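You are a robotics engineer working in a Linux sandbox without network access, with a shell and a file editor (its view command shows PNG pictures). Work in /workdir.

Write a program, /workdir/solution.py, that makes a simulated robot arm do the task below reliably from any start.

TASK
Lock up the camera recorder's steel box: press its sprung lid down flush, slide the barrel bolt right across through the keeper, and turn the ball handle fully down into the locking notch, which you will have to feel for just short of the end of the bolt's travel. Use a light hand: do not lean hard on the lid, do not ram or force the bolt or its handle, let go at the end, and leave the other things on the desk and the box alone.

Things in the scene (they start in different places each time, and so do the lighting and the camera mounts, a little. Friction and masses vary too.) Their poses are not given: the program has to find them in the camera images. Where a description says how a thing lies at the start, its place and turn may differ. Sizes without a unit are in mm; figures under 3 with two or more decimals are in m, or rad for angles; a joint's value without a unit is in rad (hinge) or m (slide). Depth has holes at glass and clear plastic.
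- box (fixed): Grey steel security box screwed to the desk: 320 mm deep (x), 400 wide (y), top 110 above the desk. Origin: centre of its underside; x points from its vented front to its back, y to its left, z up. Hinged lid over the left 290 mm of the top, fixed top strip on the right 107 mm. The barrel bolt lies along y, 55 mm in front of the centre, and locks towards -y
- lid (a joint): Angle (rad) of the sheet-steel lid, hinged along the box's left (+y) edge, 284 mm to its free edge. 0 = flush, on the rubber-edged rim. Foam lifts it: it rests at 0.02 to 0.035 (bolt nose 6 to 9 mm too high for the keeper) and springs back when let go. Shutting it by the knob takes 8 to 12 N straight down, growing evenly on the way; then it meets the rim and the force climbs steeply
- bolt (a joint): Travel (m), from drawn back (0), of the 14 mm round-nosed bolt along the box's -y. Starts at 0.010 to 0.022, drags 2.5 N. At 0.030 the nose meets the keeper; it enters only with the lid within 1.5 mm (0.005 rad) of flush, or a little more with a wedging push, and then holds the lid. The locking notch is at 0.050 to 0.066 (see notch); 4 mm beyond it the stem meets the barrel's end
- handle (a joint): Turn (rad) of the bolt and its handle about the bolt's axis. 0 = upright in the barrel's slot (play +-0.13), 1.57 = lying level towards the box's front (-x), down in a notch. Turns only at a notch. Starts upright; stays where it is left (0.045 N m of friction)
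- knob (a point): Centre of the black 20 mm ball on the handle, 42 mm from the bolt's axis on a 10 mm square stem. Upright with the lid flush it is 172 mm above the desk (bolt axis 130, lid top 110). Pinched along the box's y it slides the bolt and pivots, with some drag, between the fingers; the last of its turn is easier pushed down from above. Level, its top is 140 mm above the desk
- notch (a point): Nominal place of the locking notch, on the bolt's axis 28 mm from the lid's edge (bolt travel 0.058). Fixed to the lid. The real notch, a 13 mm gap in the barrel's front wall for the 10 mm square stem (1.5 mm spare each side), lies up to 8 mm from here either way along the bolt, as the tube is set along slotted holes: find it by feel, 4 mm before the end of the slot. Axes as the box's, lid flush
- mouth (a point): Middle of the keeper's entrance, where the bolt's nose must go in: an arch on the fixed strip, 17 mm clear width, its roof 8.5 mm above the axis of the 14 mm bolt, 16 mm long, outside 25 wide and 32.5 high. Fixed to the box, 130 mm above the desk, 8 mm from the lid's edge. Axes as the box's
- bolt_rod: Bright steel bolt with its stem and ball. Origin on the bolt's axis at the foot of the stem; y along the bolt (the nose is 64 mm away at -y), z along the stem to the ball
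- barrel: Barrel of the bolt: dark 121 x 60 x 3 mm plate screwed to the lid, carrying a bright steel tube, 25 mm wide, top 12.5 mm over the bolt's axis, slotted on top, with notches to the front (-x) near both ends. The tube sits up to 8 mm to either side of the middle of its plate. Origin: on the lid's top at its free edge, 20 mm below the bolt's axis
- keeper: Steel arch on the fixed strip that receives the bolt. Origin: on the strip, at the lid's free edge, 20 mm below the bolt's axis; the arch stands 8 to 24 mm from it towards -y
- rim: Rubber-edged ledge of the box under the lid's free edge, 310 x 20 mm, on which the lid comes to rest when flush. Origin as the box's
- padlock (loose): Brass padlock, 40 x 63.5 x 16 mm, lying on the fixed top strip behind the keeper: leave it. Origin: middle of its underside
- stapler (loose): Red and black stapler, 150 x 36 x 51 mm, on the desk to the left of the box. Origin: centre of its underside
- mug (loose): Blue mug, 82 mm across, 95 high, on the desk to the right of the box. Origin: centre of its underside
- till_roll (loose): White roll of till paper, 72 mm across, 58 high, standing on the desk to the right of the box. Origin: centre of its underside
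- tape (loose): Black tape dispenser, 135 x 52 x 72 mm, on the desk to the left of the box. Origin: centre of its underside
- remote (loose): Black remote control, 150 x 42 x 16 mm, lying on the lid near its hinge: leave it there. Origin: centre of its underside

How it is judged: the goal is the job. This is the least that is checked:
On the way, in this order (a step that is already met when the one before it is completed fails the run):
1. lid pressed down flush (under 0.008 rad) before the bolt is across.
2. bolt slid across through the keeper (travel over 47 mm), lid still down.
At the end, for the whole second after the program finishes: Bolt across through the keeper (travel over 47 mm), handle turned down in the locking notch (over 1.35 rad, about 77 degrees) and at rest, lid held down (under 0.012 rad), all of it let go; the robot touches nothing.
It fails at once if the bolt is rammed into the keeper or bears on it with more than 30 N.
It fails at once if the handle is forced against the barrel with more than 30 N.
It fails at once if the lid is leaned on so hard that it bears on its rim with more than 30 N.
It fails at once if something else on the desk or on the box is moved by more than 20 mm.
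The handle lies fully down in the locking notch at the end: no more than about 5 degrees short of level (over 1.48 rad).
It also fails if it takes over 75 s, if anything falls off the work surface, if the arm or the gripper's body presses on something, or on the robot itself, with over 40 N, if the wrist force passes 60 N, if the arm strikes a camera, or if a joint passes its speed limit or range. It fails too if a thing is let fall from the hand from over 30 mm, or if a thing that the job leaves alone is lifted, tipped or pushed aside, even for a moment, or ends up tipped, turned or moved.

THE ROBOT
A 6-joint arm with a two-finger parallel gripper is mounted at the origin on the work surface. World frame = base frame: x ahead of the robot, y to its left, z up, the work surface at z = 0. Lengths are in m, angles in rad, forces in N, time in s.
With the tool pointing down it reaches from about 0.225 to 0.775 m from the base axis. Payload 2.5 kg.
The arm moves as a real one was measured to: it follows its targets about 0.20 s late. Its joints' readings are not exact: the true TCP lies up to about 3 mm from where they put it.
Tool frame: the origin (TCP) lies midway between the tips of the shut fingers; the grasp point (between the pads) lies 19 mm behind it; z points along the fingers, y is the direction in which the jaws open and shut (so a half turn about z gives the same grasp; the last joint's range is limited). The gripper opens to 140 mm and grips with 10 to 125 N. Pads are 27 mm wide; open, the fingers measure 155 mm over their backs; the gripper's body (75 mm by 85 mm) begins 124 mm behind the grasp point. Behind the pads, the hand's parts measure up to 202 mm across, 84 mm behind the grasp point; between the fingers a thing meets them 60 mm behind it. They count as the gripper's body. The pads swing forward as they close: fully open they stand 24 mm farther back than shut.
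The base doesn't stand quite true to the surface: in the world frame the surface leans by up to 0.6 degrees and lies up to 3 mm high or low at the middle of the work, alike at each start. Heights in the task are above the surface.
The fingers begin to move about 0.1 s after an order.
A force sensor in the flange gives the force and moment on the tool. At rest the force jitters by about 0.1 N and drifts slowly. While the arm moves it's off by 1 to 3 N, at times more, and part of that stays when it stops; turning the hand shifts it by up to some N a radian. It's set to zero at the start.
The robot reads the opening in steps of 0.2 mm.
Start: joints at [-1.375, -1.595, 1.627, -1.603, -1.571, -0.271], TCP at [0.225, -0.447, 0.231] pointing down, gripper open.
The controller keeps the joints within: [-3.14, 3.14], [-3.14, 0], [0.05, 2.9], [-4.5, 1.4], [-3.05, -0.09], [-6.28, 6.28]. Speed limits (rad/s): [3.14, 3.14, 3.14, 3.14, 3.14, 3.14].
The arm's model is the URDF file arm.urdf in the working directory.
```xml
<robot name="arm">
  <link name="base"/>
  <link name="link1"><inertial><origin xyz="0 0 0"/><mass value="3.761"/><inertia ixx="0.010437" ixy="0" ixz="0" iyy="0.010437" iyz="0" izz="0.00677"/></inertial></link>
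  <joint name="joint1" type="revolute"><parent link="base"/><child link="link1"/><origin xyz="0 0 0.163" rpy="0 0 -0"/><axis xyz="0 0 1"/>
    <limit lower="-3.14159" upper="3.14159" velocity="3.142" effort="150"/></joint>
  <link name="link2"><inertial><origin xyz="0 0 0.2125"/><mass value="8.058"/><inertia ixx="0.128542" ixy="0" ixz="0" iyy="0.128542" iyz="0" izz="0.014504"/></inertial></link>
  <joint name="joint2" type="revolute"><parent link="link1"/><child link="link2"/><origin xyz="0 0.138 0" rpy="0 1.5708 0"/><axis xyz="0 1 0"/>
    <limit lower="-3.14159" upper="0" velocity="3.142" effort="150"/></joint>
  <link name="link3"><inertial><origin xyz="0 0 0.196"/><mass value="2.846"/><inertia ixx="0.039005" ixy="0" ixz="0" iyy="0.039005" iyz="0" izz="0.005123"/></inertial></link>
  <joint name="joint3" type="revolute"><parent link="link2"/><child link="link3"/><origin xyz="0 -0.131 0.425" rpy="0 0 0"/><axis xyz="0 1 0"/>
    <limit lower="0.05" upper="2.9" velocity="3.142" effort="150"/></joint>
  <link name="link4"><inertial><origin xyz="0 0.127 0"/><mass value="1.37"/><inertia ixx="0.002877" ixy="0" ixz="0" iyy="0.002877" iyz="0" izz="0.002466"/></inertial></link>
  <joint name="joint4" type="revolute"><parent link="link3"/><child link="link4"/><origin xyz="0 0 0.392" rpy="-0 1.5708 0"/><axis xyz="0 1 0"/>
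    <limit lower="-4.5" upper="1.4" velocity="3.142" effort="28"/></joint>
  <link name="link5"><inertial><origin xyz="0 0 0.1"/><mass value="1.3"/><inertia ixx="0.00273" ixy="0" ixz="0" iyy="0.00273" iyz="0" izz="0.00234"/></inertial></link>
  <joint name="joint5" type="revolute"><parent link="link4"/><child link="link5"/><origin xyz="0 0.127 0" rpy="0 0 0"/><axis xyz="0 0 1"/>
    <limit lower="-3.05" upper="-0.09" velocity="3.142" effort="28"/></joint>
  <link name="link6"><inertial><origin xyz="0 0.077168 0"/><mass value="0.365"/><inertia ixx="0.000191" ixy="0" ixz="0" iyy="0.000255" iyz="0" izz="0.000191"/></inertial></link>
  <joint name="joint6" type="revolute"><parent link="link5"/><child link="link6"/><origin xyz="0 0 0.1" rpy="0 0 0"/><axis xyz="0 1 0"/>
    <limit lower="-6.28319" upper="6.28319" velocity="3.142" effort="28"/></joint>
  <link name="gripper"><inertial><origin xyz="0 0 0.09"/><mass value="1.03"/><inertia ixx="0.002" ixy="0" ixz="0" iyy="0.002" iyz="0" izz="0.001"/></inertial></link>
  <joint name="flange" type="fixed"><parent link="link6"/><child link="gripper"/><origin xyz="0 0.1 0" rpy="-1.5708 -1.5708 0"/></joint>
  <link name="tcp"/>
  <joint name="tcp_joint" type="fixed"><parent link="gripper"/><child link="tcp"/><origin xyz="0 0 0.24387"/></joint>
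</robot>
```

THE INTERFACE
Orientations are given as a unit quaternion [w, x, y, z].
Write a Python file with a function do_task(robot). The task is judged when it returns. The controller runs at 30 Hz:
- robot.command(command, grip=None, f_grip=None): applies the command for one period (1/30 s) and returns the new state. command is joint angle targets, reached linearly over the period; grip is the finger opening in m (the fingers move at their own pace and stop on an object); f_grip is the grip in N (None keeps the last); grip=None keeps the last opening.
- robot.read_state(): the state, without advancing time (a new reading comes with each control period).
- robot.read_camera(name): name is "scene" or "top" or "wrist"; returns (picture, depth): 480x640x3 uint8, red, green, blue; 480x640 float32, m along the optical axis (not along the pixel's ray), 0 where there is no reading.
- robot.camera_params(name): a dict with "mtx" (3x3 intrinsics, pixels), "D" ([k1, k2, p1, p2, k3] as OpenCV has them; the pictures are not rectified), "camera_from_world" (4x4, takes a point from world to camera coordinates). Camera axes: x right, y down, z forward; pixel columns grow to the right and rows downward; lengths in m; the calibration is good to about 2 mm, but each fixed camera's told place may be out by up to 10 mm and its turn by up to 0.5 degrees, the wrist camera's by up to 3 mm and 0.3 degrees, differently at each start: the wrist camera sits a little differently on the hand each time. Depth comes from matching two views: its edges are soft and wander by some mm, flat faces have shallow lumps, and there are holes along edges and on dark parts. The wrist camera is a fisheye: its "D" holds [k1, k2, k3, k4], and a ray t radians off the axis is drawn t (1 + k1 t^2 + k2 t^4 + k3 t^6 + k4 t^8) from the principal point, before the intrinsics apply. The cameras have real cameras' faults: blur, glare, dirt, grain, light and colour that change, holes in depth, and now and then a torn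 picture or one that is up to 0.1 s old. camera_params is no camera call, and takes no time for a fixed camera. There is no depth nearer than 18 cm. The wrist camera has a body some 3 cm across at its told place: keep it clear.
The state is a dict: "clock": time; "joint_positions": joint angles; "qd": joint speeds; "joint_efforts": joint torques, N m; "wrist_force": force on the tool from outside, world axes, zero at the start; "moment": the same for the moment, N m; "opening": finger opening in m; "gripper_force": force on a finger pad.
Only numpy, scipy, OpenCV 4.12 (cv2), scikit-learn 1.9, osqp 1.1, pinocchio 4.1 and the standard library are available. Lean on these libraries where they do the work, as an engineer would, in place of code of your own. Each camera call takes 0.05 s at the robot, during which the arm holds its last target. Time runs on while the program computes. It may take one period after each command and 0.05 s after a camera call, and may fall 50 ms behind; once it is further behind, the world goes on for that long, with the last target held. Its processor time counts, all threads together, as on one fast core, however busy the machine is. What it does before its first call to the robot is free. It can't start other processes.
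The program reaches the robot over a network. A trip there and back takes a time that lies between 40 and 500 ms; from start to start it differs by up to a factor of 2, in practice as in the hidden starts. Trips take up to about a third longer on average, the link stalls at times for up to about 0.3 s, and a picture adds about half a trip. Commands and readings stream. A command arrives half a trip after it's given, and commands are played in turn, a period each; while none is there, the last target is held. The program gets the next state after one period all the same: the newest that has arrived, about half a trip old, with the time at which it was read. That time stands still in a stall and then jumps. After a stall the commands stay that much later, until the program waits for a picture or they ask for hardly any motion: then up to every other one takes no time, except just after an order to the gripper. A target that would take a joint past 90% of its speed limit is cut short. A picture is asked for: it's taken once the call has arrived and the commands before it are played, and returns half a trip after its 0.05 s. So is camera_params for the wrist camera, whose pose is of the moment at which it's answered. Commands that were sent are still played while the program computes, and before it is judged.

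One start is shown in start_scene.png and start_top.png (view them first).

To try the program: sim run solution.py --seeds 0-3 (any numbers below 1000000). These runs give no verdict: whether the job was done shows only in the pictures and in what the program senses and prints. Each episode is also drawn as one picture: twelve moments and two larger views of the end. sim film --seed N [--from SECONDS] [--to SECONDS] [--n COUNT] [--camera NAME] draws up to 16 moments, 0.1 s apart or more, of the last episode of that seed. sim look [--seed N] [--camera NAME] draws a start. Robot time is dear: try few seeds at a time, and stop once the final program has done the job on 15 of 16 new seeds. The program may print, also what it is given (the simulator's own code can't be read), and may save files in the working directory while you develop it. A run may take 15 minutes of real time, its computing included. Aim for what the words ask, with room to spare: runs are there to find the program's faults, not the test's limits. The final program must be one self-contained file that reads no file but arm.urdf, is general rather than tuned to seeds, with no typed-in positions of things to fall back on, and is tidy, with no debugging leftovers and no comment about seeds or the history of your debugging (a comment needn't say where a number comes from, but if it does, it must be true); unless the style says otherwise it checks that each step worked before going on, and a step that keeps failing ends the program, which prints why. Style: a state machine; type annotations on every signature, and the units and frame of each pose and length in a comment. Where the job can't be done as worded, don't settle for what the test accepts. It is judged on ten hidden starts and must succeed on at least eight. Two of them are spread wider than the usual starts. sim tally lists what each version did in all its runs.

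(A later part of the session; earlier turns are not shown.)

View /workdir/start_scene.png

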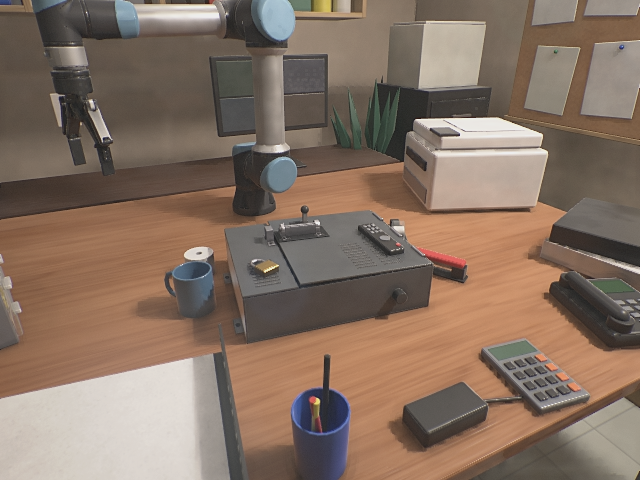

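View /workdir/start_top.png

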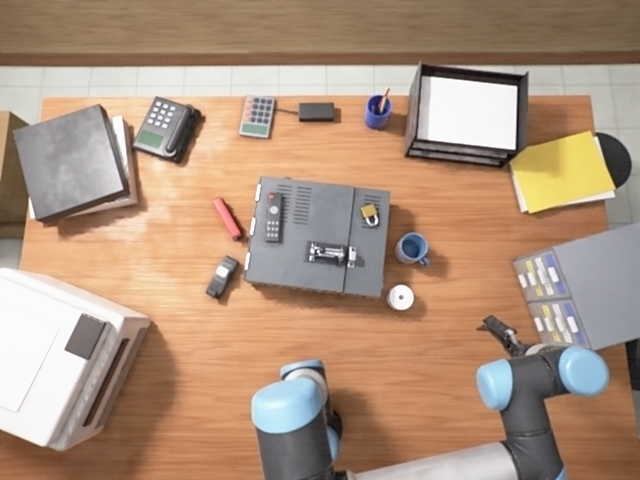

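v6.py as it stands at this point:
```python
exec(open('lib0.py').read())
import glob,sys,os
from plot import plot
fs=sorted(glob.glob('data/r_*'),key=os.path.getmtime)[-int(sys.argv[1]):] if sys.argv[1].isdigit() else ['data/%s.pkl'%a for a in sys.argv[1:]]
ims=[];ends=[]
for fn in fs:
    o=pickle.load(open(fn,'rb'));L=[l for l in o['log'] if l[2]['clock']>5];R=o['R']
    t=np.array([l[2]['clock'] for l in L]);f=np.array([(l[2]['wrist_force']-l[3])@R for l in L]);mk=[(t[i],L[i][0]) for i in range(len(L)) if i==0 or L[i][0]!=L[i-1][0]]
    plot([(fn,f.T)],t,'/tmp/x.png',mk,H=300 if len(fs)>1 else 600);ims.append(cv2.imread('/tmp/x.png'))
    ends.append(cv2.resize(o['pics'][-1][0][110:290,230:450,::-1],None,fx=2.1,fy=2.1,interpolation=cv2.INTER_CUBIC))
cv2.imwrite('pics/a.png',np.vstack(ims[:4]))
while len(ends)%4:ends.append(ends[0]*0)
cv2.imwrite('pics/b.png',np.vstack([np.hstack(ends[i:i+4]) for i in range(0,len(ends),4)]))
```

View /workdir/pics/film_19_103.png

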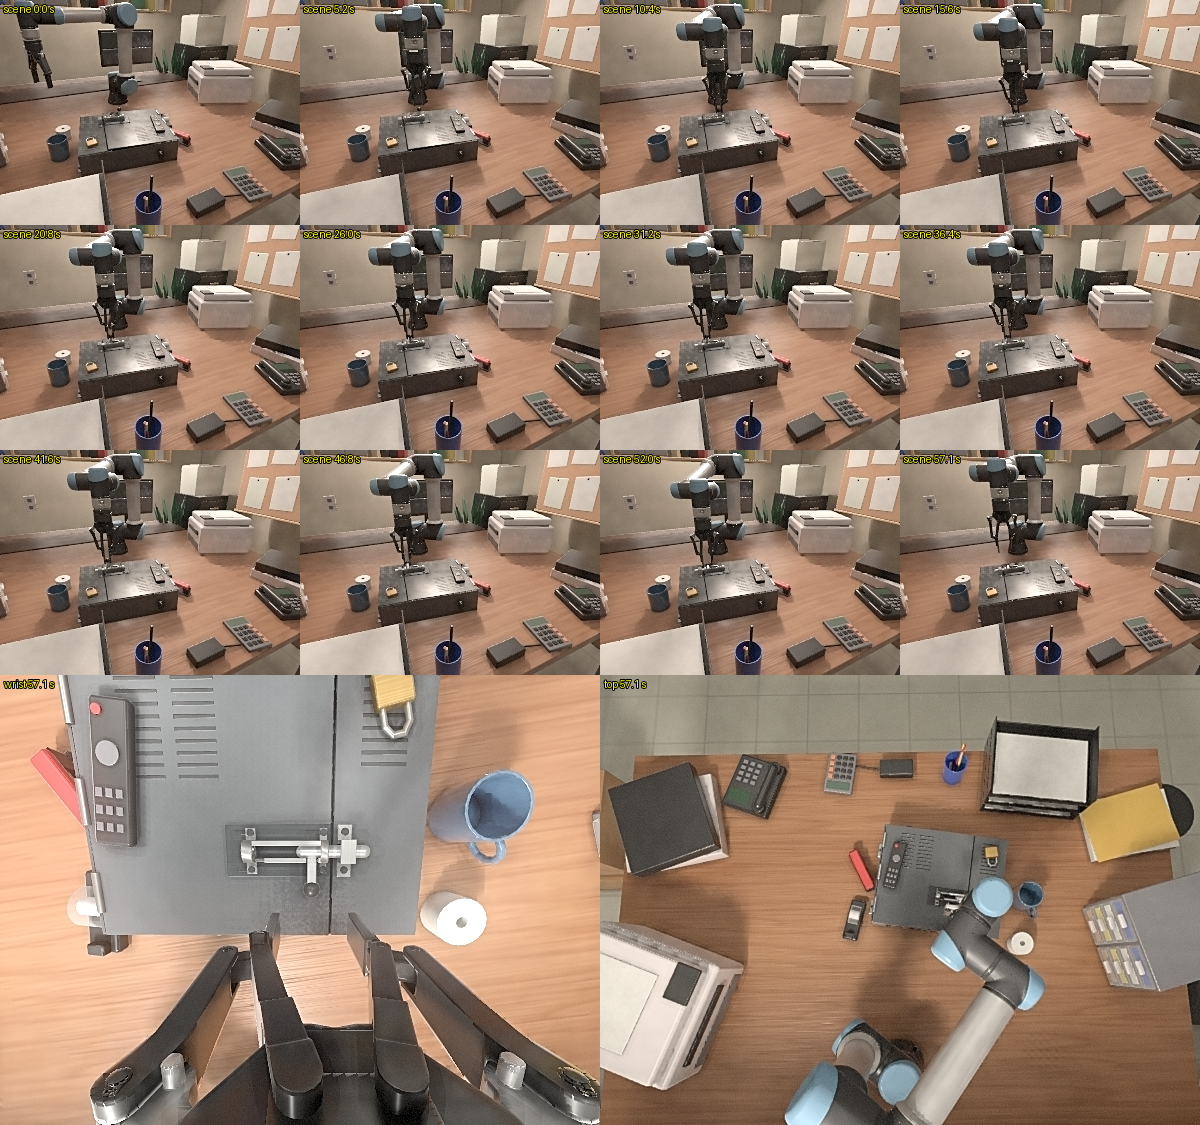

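```bash
cd /workdir; sim run solution.py --seeds 106-110 | grep -v drawn; sim run solution.py --seeds 111-115 | grep -v drawn; sim tally; python3 - <<'E'
import cv2,glob,numpy as np
ims=[]
for s in range(100,116):
    im=cv2.imread(glob.glob(f'pics/film_*_{s}.png')[0])[675:975,40:520].copy();cv2.putText(im,str(s),(400,290),0,.8,(0,0,255),2);ims.append(im)
cv2.imwrite('pics/a.png',np.vstack([np.hstack(ims[i:i+4]) for i in range(0,16,4)]))
E
```

View /workdir/pics/a.png

```text
seed 106: ran (53.44 s, 1.12 s of it while the program computed)
  peaks (forces smoothed over 0.04 s; joint_speed as a share of its limit): {'wrist_N': 17.75, 'joint_speed': 0.34}
  printed:
    [  4.0 s] seen: lid 0.0263 rad, bolt 12.0 mm, handle -0.001 rad
    [ 12.3 s] lid on its rim after 5.7 mm, at 10.4 N
    [ 51.5 s] seen: lid 0.0067 rad, bolt 65.2 mm, handle 1.575 rad
    [ 51.5 s] the box is locked
seed 107: ran (51.69 s, 0.84 s of it while the program computed)
  peaks (forces smoothed over 0.04 s; joint_speed as a share of its limit): {'wrist_N': 18.03, 'joint_speed': 0.3}
  printed:
    [  3.3 s] seen: lid 0.0261 rad, bolt 11.8 mm, handle 0.013 rad
    [ 12.0 s] lid on its rim after 5.8 mm, at 10.6 N
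    [ 49.7 s] seen: lid 0.0067 rad, bolt 58.1 mm, handle 1.574 rad
    [ 49.7 s] the box is locked
seed 108: ran (50.98 s, 0.71 s of it while the program computed)
  peaks (forces smoothed over 0.04 s; joint_speed as a share of its limit): {'wrist_N': 17.98, 'joint_speed': 0.32}
  printed:
    [  3.4 s] seen: lid 0.0250 rad, bolt 11.6 mm, handle 0.038 rad
    [ 12.1 s] lid on its rim after 5.5 mm, at 9.6 N
    [ 49.0 s] seen: lid 0.0068 rad, bolt 54.3 mm, handle 1.576 rad
    [ 49.0 s] the box is locked
seed 109: ran (49.95 s, 0.64 s of it while the program computed)
  peaks (forces smoothed over 0.04 s; joint_speed as a share of its limit): {'wrist_N': 16.12, 'joint_speed': 0.38}
  printed:
    [  3.5 s] seen: lid 0.0234 rad, bolt 12.7 mm, handle -0.016 rad
    [ 11.7 s] lid on its rim after 5.1 mm, at 9.4 N
    [ 48.1 s] seen: lid 0.0071 rad, bolt 60.1 mm, handle 1.575 rad
    [ 48.1 s] the box is locked
seed 110: ran (47.88 s, 0.45 s of it while the program computed)
  peaks (forces smoothed over 0.04 s; joint_speed as a share of its limit): {'wrist_N': 17.57, 'joint_speed': 0.33}
  printed:
    [  3.2 s] seen: lid 0.0271 rad, bolt 21.4 mm, handle -0.041 rad
    [ 11.9 s] lid on its rim after 6.2 mm, at 10.4 N
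    [ 46.0 s] seen: lid 0.0077 rad, bolt 53.7 mm, handle 1.566 rad
    [ 46.0 s] the box is locked
5 run
seed 111: ran (51.54 s, 0.6 s of it while the program computed)
  peaks (forces smoothed over 0.04 s; joint_speed as a share of its limit): {'wrist_N': 17.97, 'joint_speed': 0.23}
  printed:
    [  3.4 s] seen: lid 0.0213 rad, bolt 11.5 mm, handle 0.076 rad
    [ 11.9 s] lid on its rim after 4.8 mm, at 9.1 N
    [ 49.6 s] seen: lid 0.0066 rad, bolt 62.1 mm, handle 1.585 rad
    [ 49.6 s] the box is locked
seed 112: ran (44.51 s, 0.62 s of it while the program computed)
  peaks (forces smoothed over 0.04 s; joint_speed as a share of its limit): {'wrist_N': 17.0, 'joint_speed': 0.35}
  printed:
    [  3.3 s] seen: lid 0.0249 rad, bolt 17.3 mm, handle 0.099 rad
    [ 11.6 s] lid on its rim after 5.6 mm, at 9.6 N
    [ 42.6 s] seen: lid 0.0070 rad, bolt 51.4 mm, handle 1.576 rad
    [ 42.6 s] the box is locked
seed 113: ran (53.2 s, 0.53 s of it while the program computed)
  peaks (forces smoothed over 0.04 s; joint_speed as a share of its limit): {'wrist_N': 15.45, 'joint_speed': 0.35}
  printed:
    [  3.6 s] seen: lid 0.0209 rad, bolt 22.8 mm, handle 0.008 rad
    [ 12.4 s] lid on its rim after 4.8 mm, at 8.0 N
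    [ 51.2 s] seen: lid 0.0066 rad, bolt 57.9 mm, handle 1.578 rad
    [ 51.2 s] the box is locked
seed 114: ran (44.67 s, 0.96 s of it while the program computed)
  peaks (forces smoothed over 0.04 s; joint_speed as a share of its limit): {'wrist_N': 16.18, 'joint_speed': 0.29}
  printed:
    [  3.0 s] seen: lid 0.0220 rad, bolt 17.7 mm, handle 0.019 rad
    [ 10.4 s] lid on its rim after 4.9 mm, at 8.5 N
    [ 42.6 s] seen: lid 0.0064 rad, bolt 60.2 mm, handle 1.577 rad
    [ 42.6 s] the box is locked
seed 115: ran (50.88 s, 0.58 s of it while the program computed)
  peaks (forces smoothed over 0.04 s; joint_speed as a share of its limit): {'wrist_N': 17.83, 'joint_speed': 0.3}
  printed:
    [  3.2 s] seen: lid 0.0265 rad, bolt 12.5 mm, handle 0.065 rad
    [ 12.3 s] lid on its rim after 5.9 mm, at 10.5 N
    [ 48.9 s] seen: lid 0.0072 rad, bolt 49.7 mm, handle 1.574 rad
    [ 48.9 s] the box is locked
5 run
version 1, probe0.py: 1 runs, on seeds 0; peak wrist force 0 N, highest fall 0 mm, largest shift of a thing to be left alone 0 mm
version 2, probe1.py: 3 runs, on seeds 0-2; peak wrist force 1 N, highest fall 0 mm, largest shift of a thing to be left alone 0 mm
version 3, probe2.py: 1 runs, on seeds 0; peak wrist force 20 N, highest fall 0 mm, largest shift of a thing to be left alone 2 mm
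version 4, dev.py: 8 runs, on seeds 1-6; peak wrist force 18 N, highest fall 0 mm, largest shift of a thing to be left alone 1 mm
version 5, solution.py as it stands: 16 runs, on seeds 100-115; peak wrist force 18 N, highest fall 0 mm, largest shift of a thing to be left alone 2 mm
```

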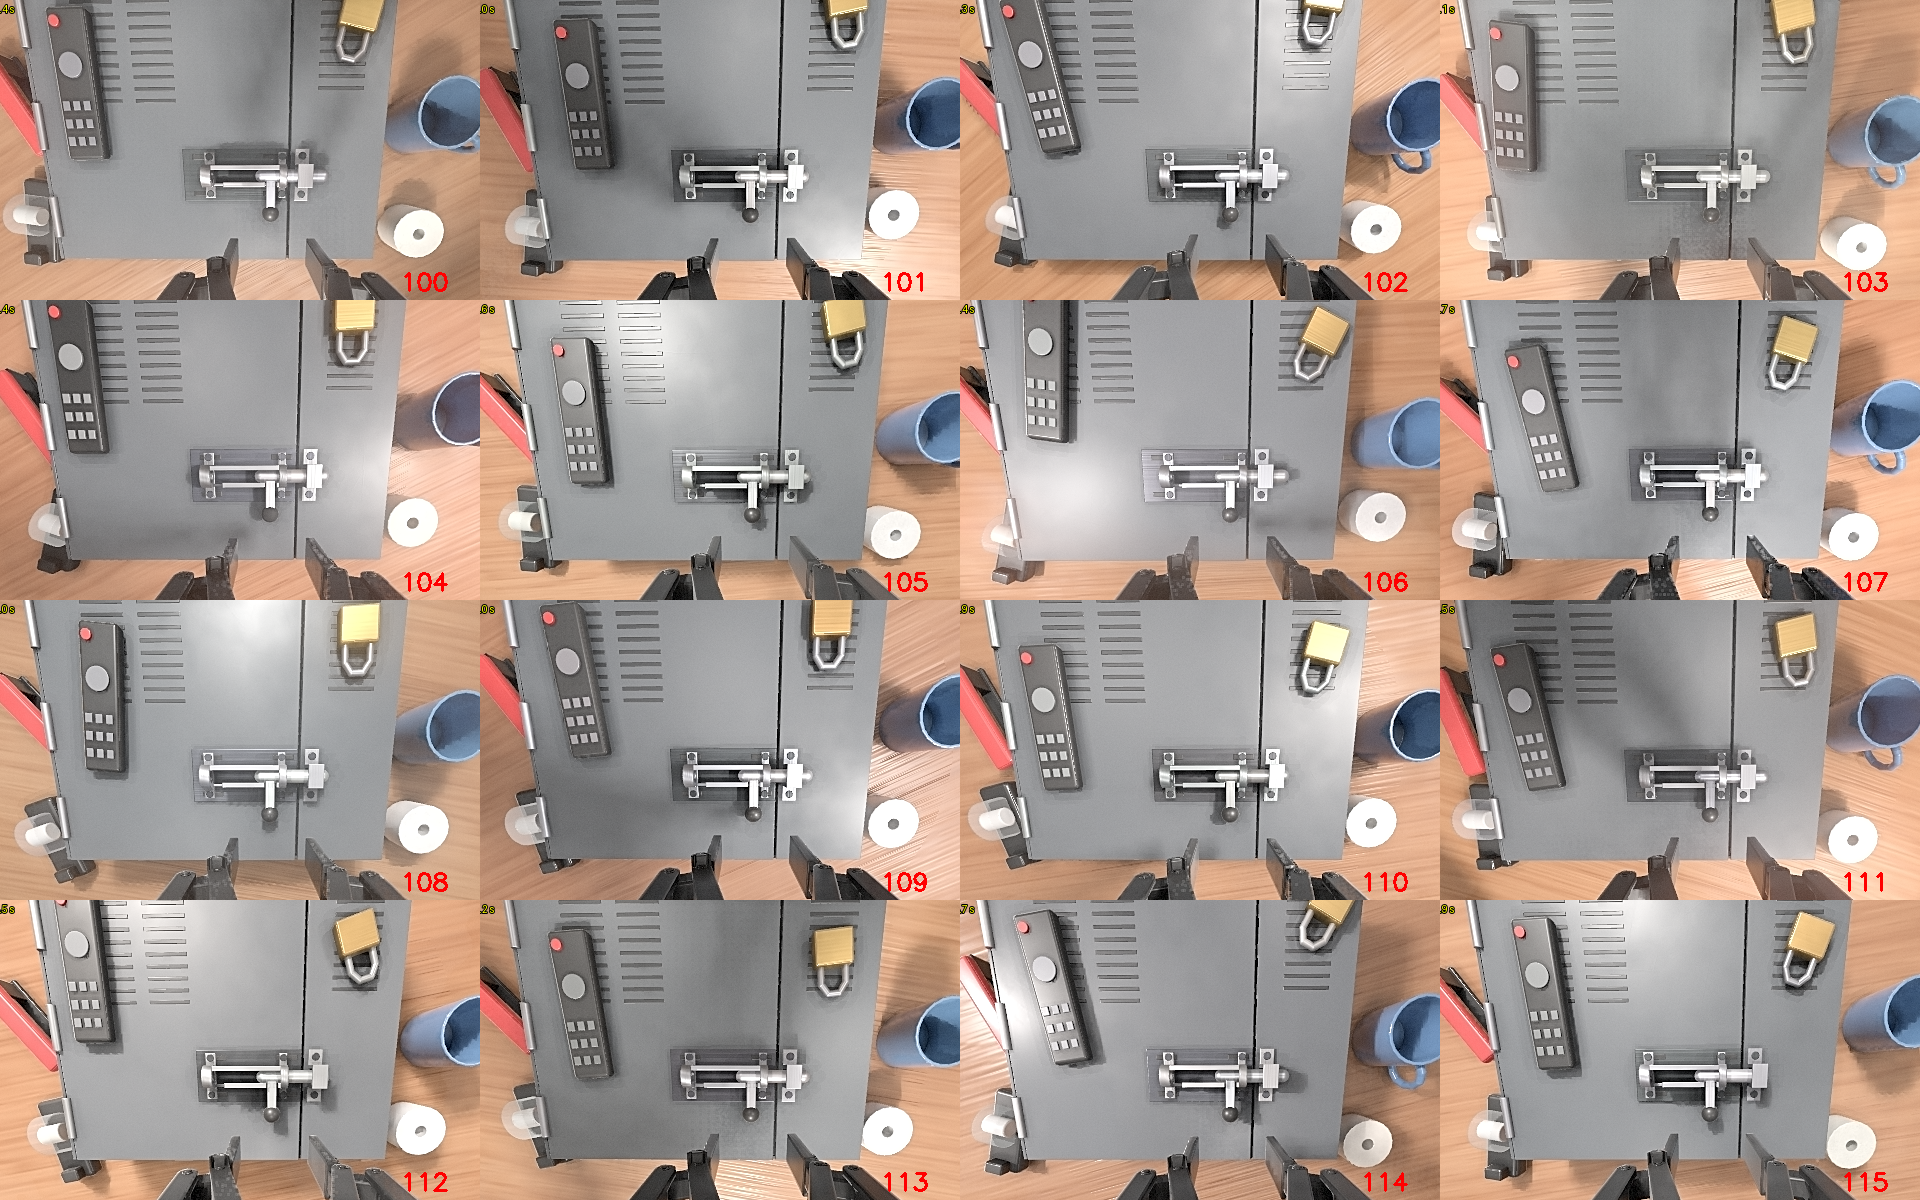

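```bash
cd /workdir; mkdir -p scratch; mv probe*.py lib0.py v[0-9].py off*.py plot.py dev.py data scratch/; rm -rf __pycache__; ls; sim tally | tail -1
```

```text
arm.urdf
pics
scratch
solution.py
start_scene.png
start_top.png
version 5, solution.py as it stands: 16 runs, on seeds 100-115; peak wrist force 18 N, highest fall 0 mm, largest shift of a thing to be left alone 2 mm
```

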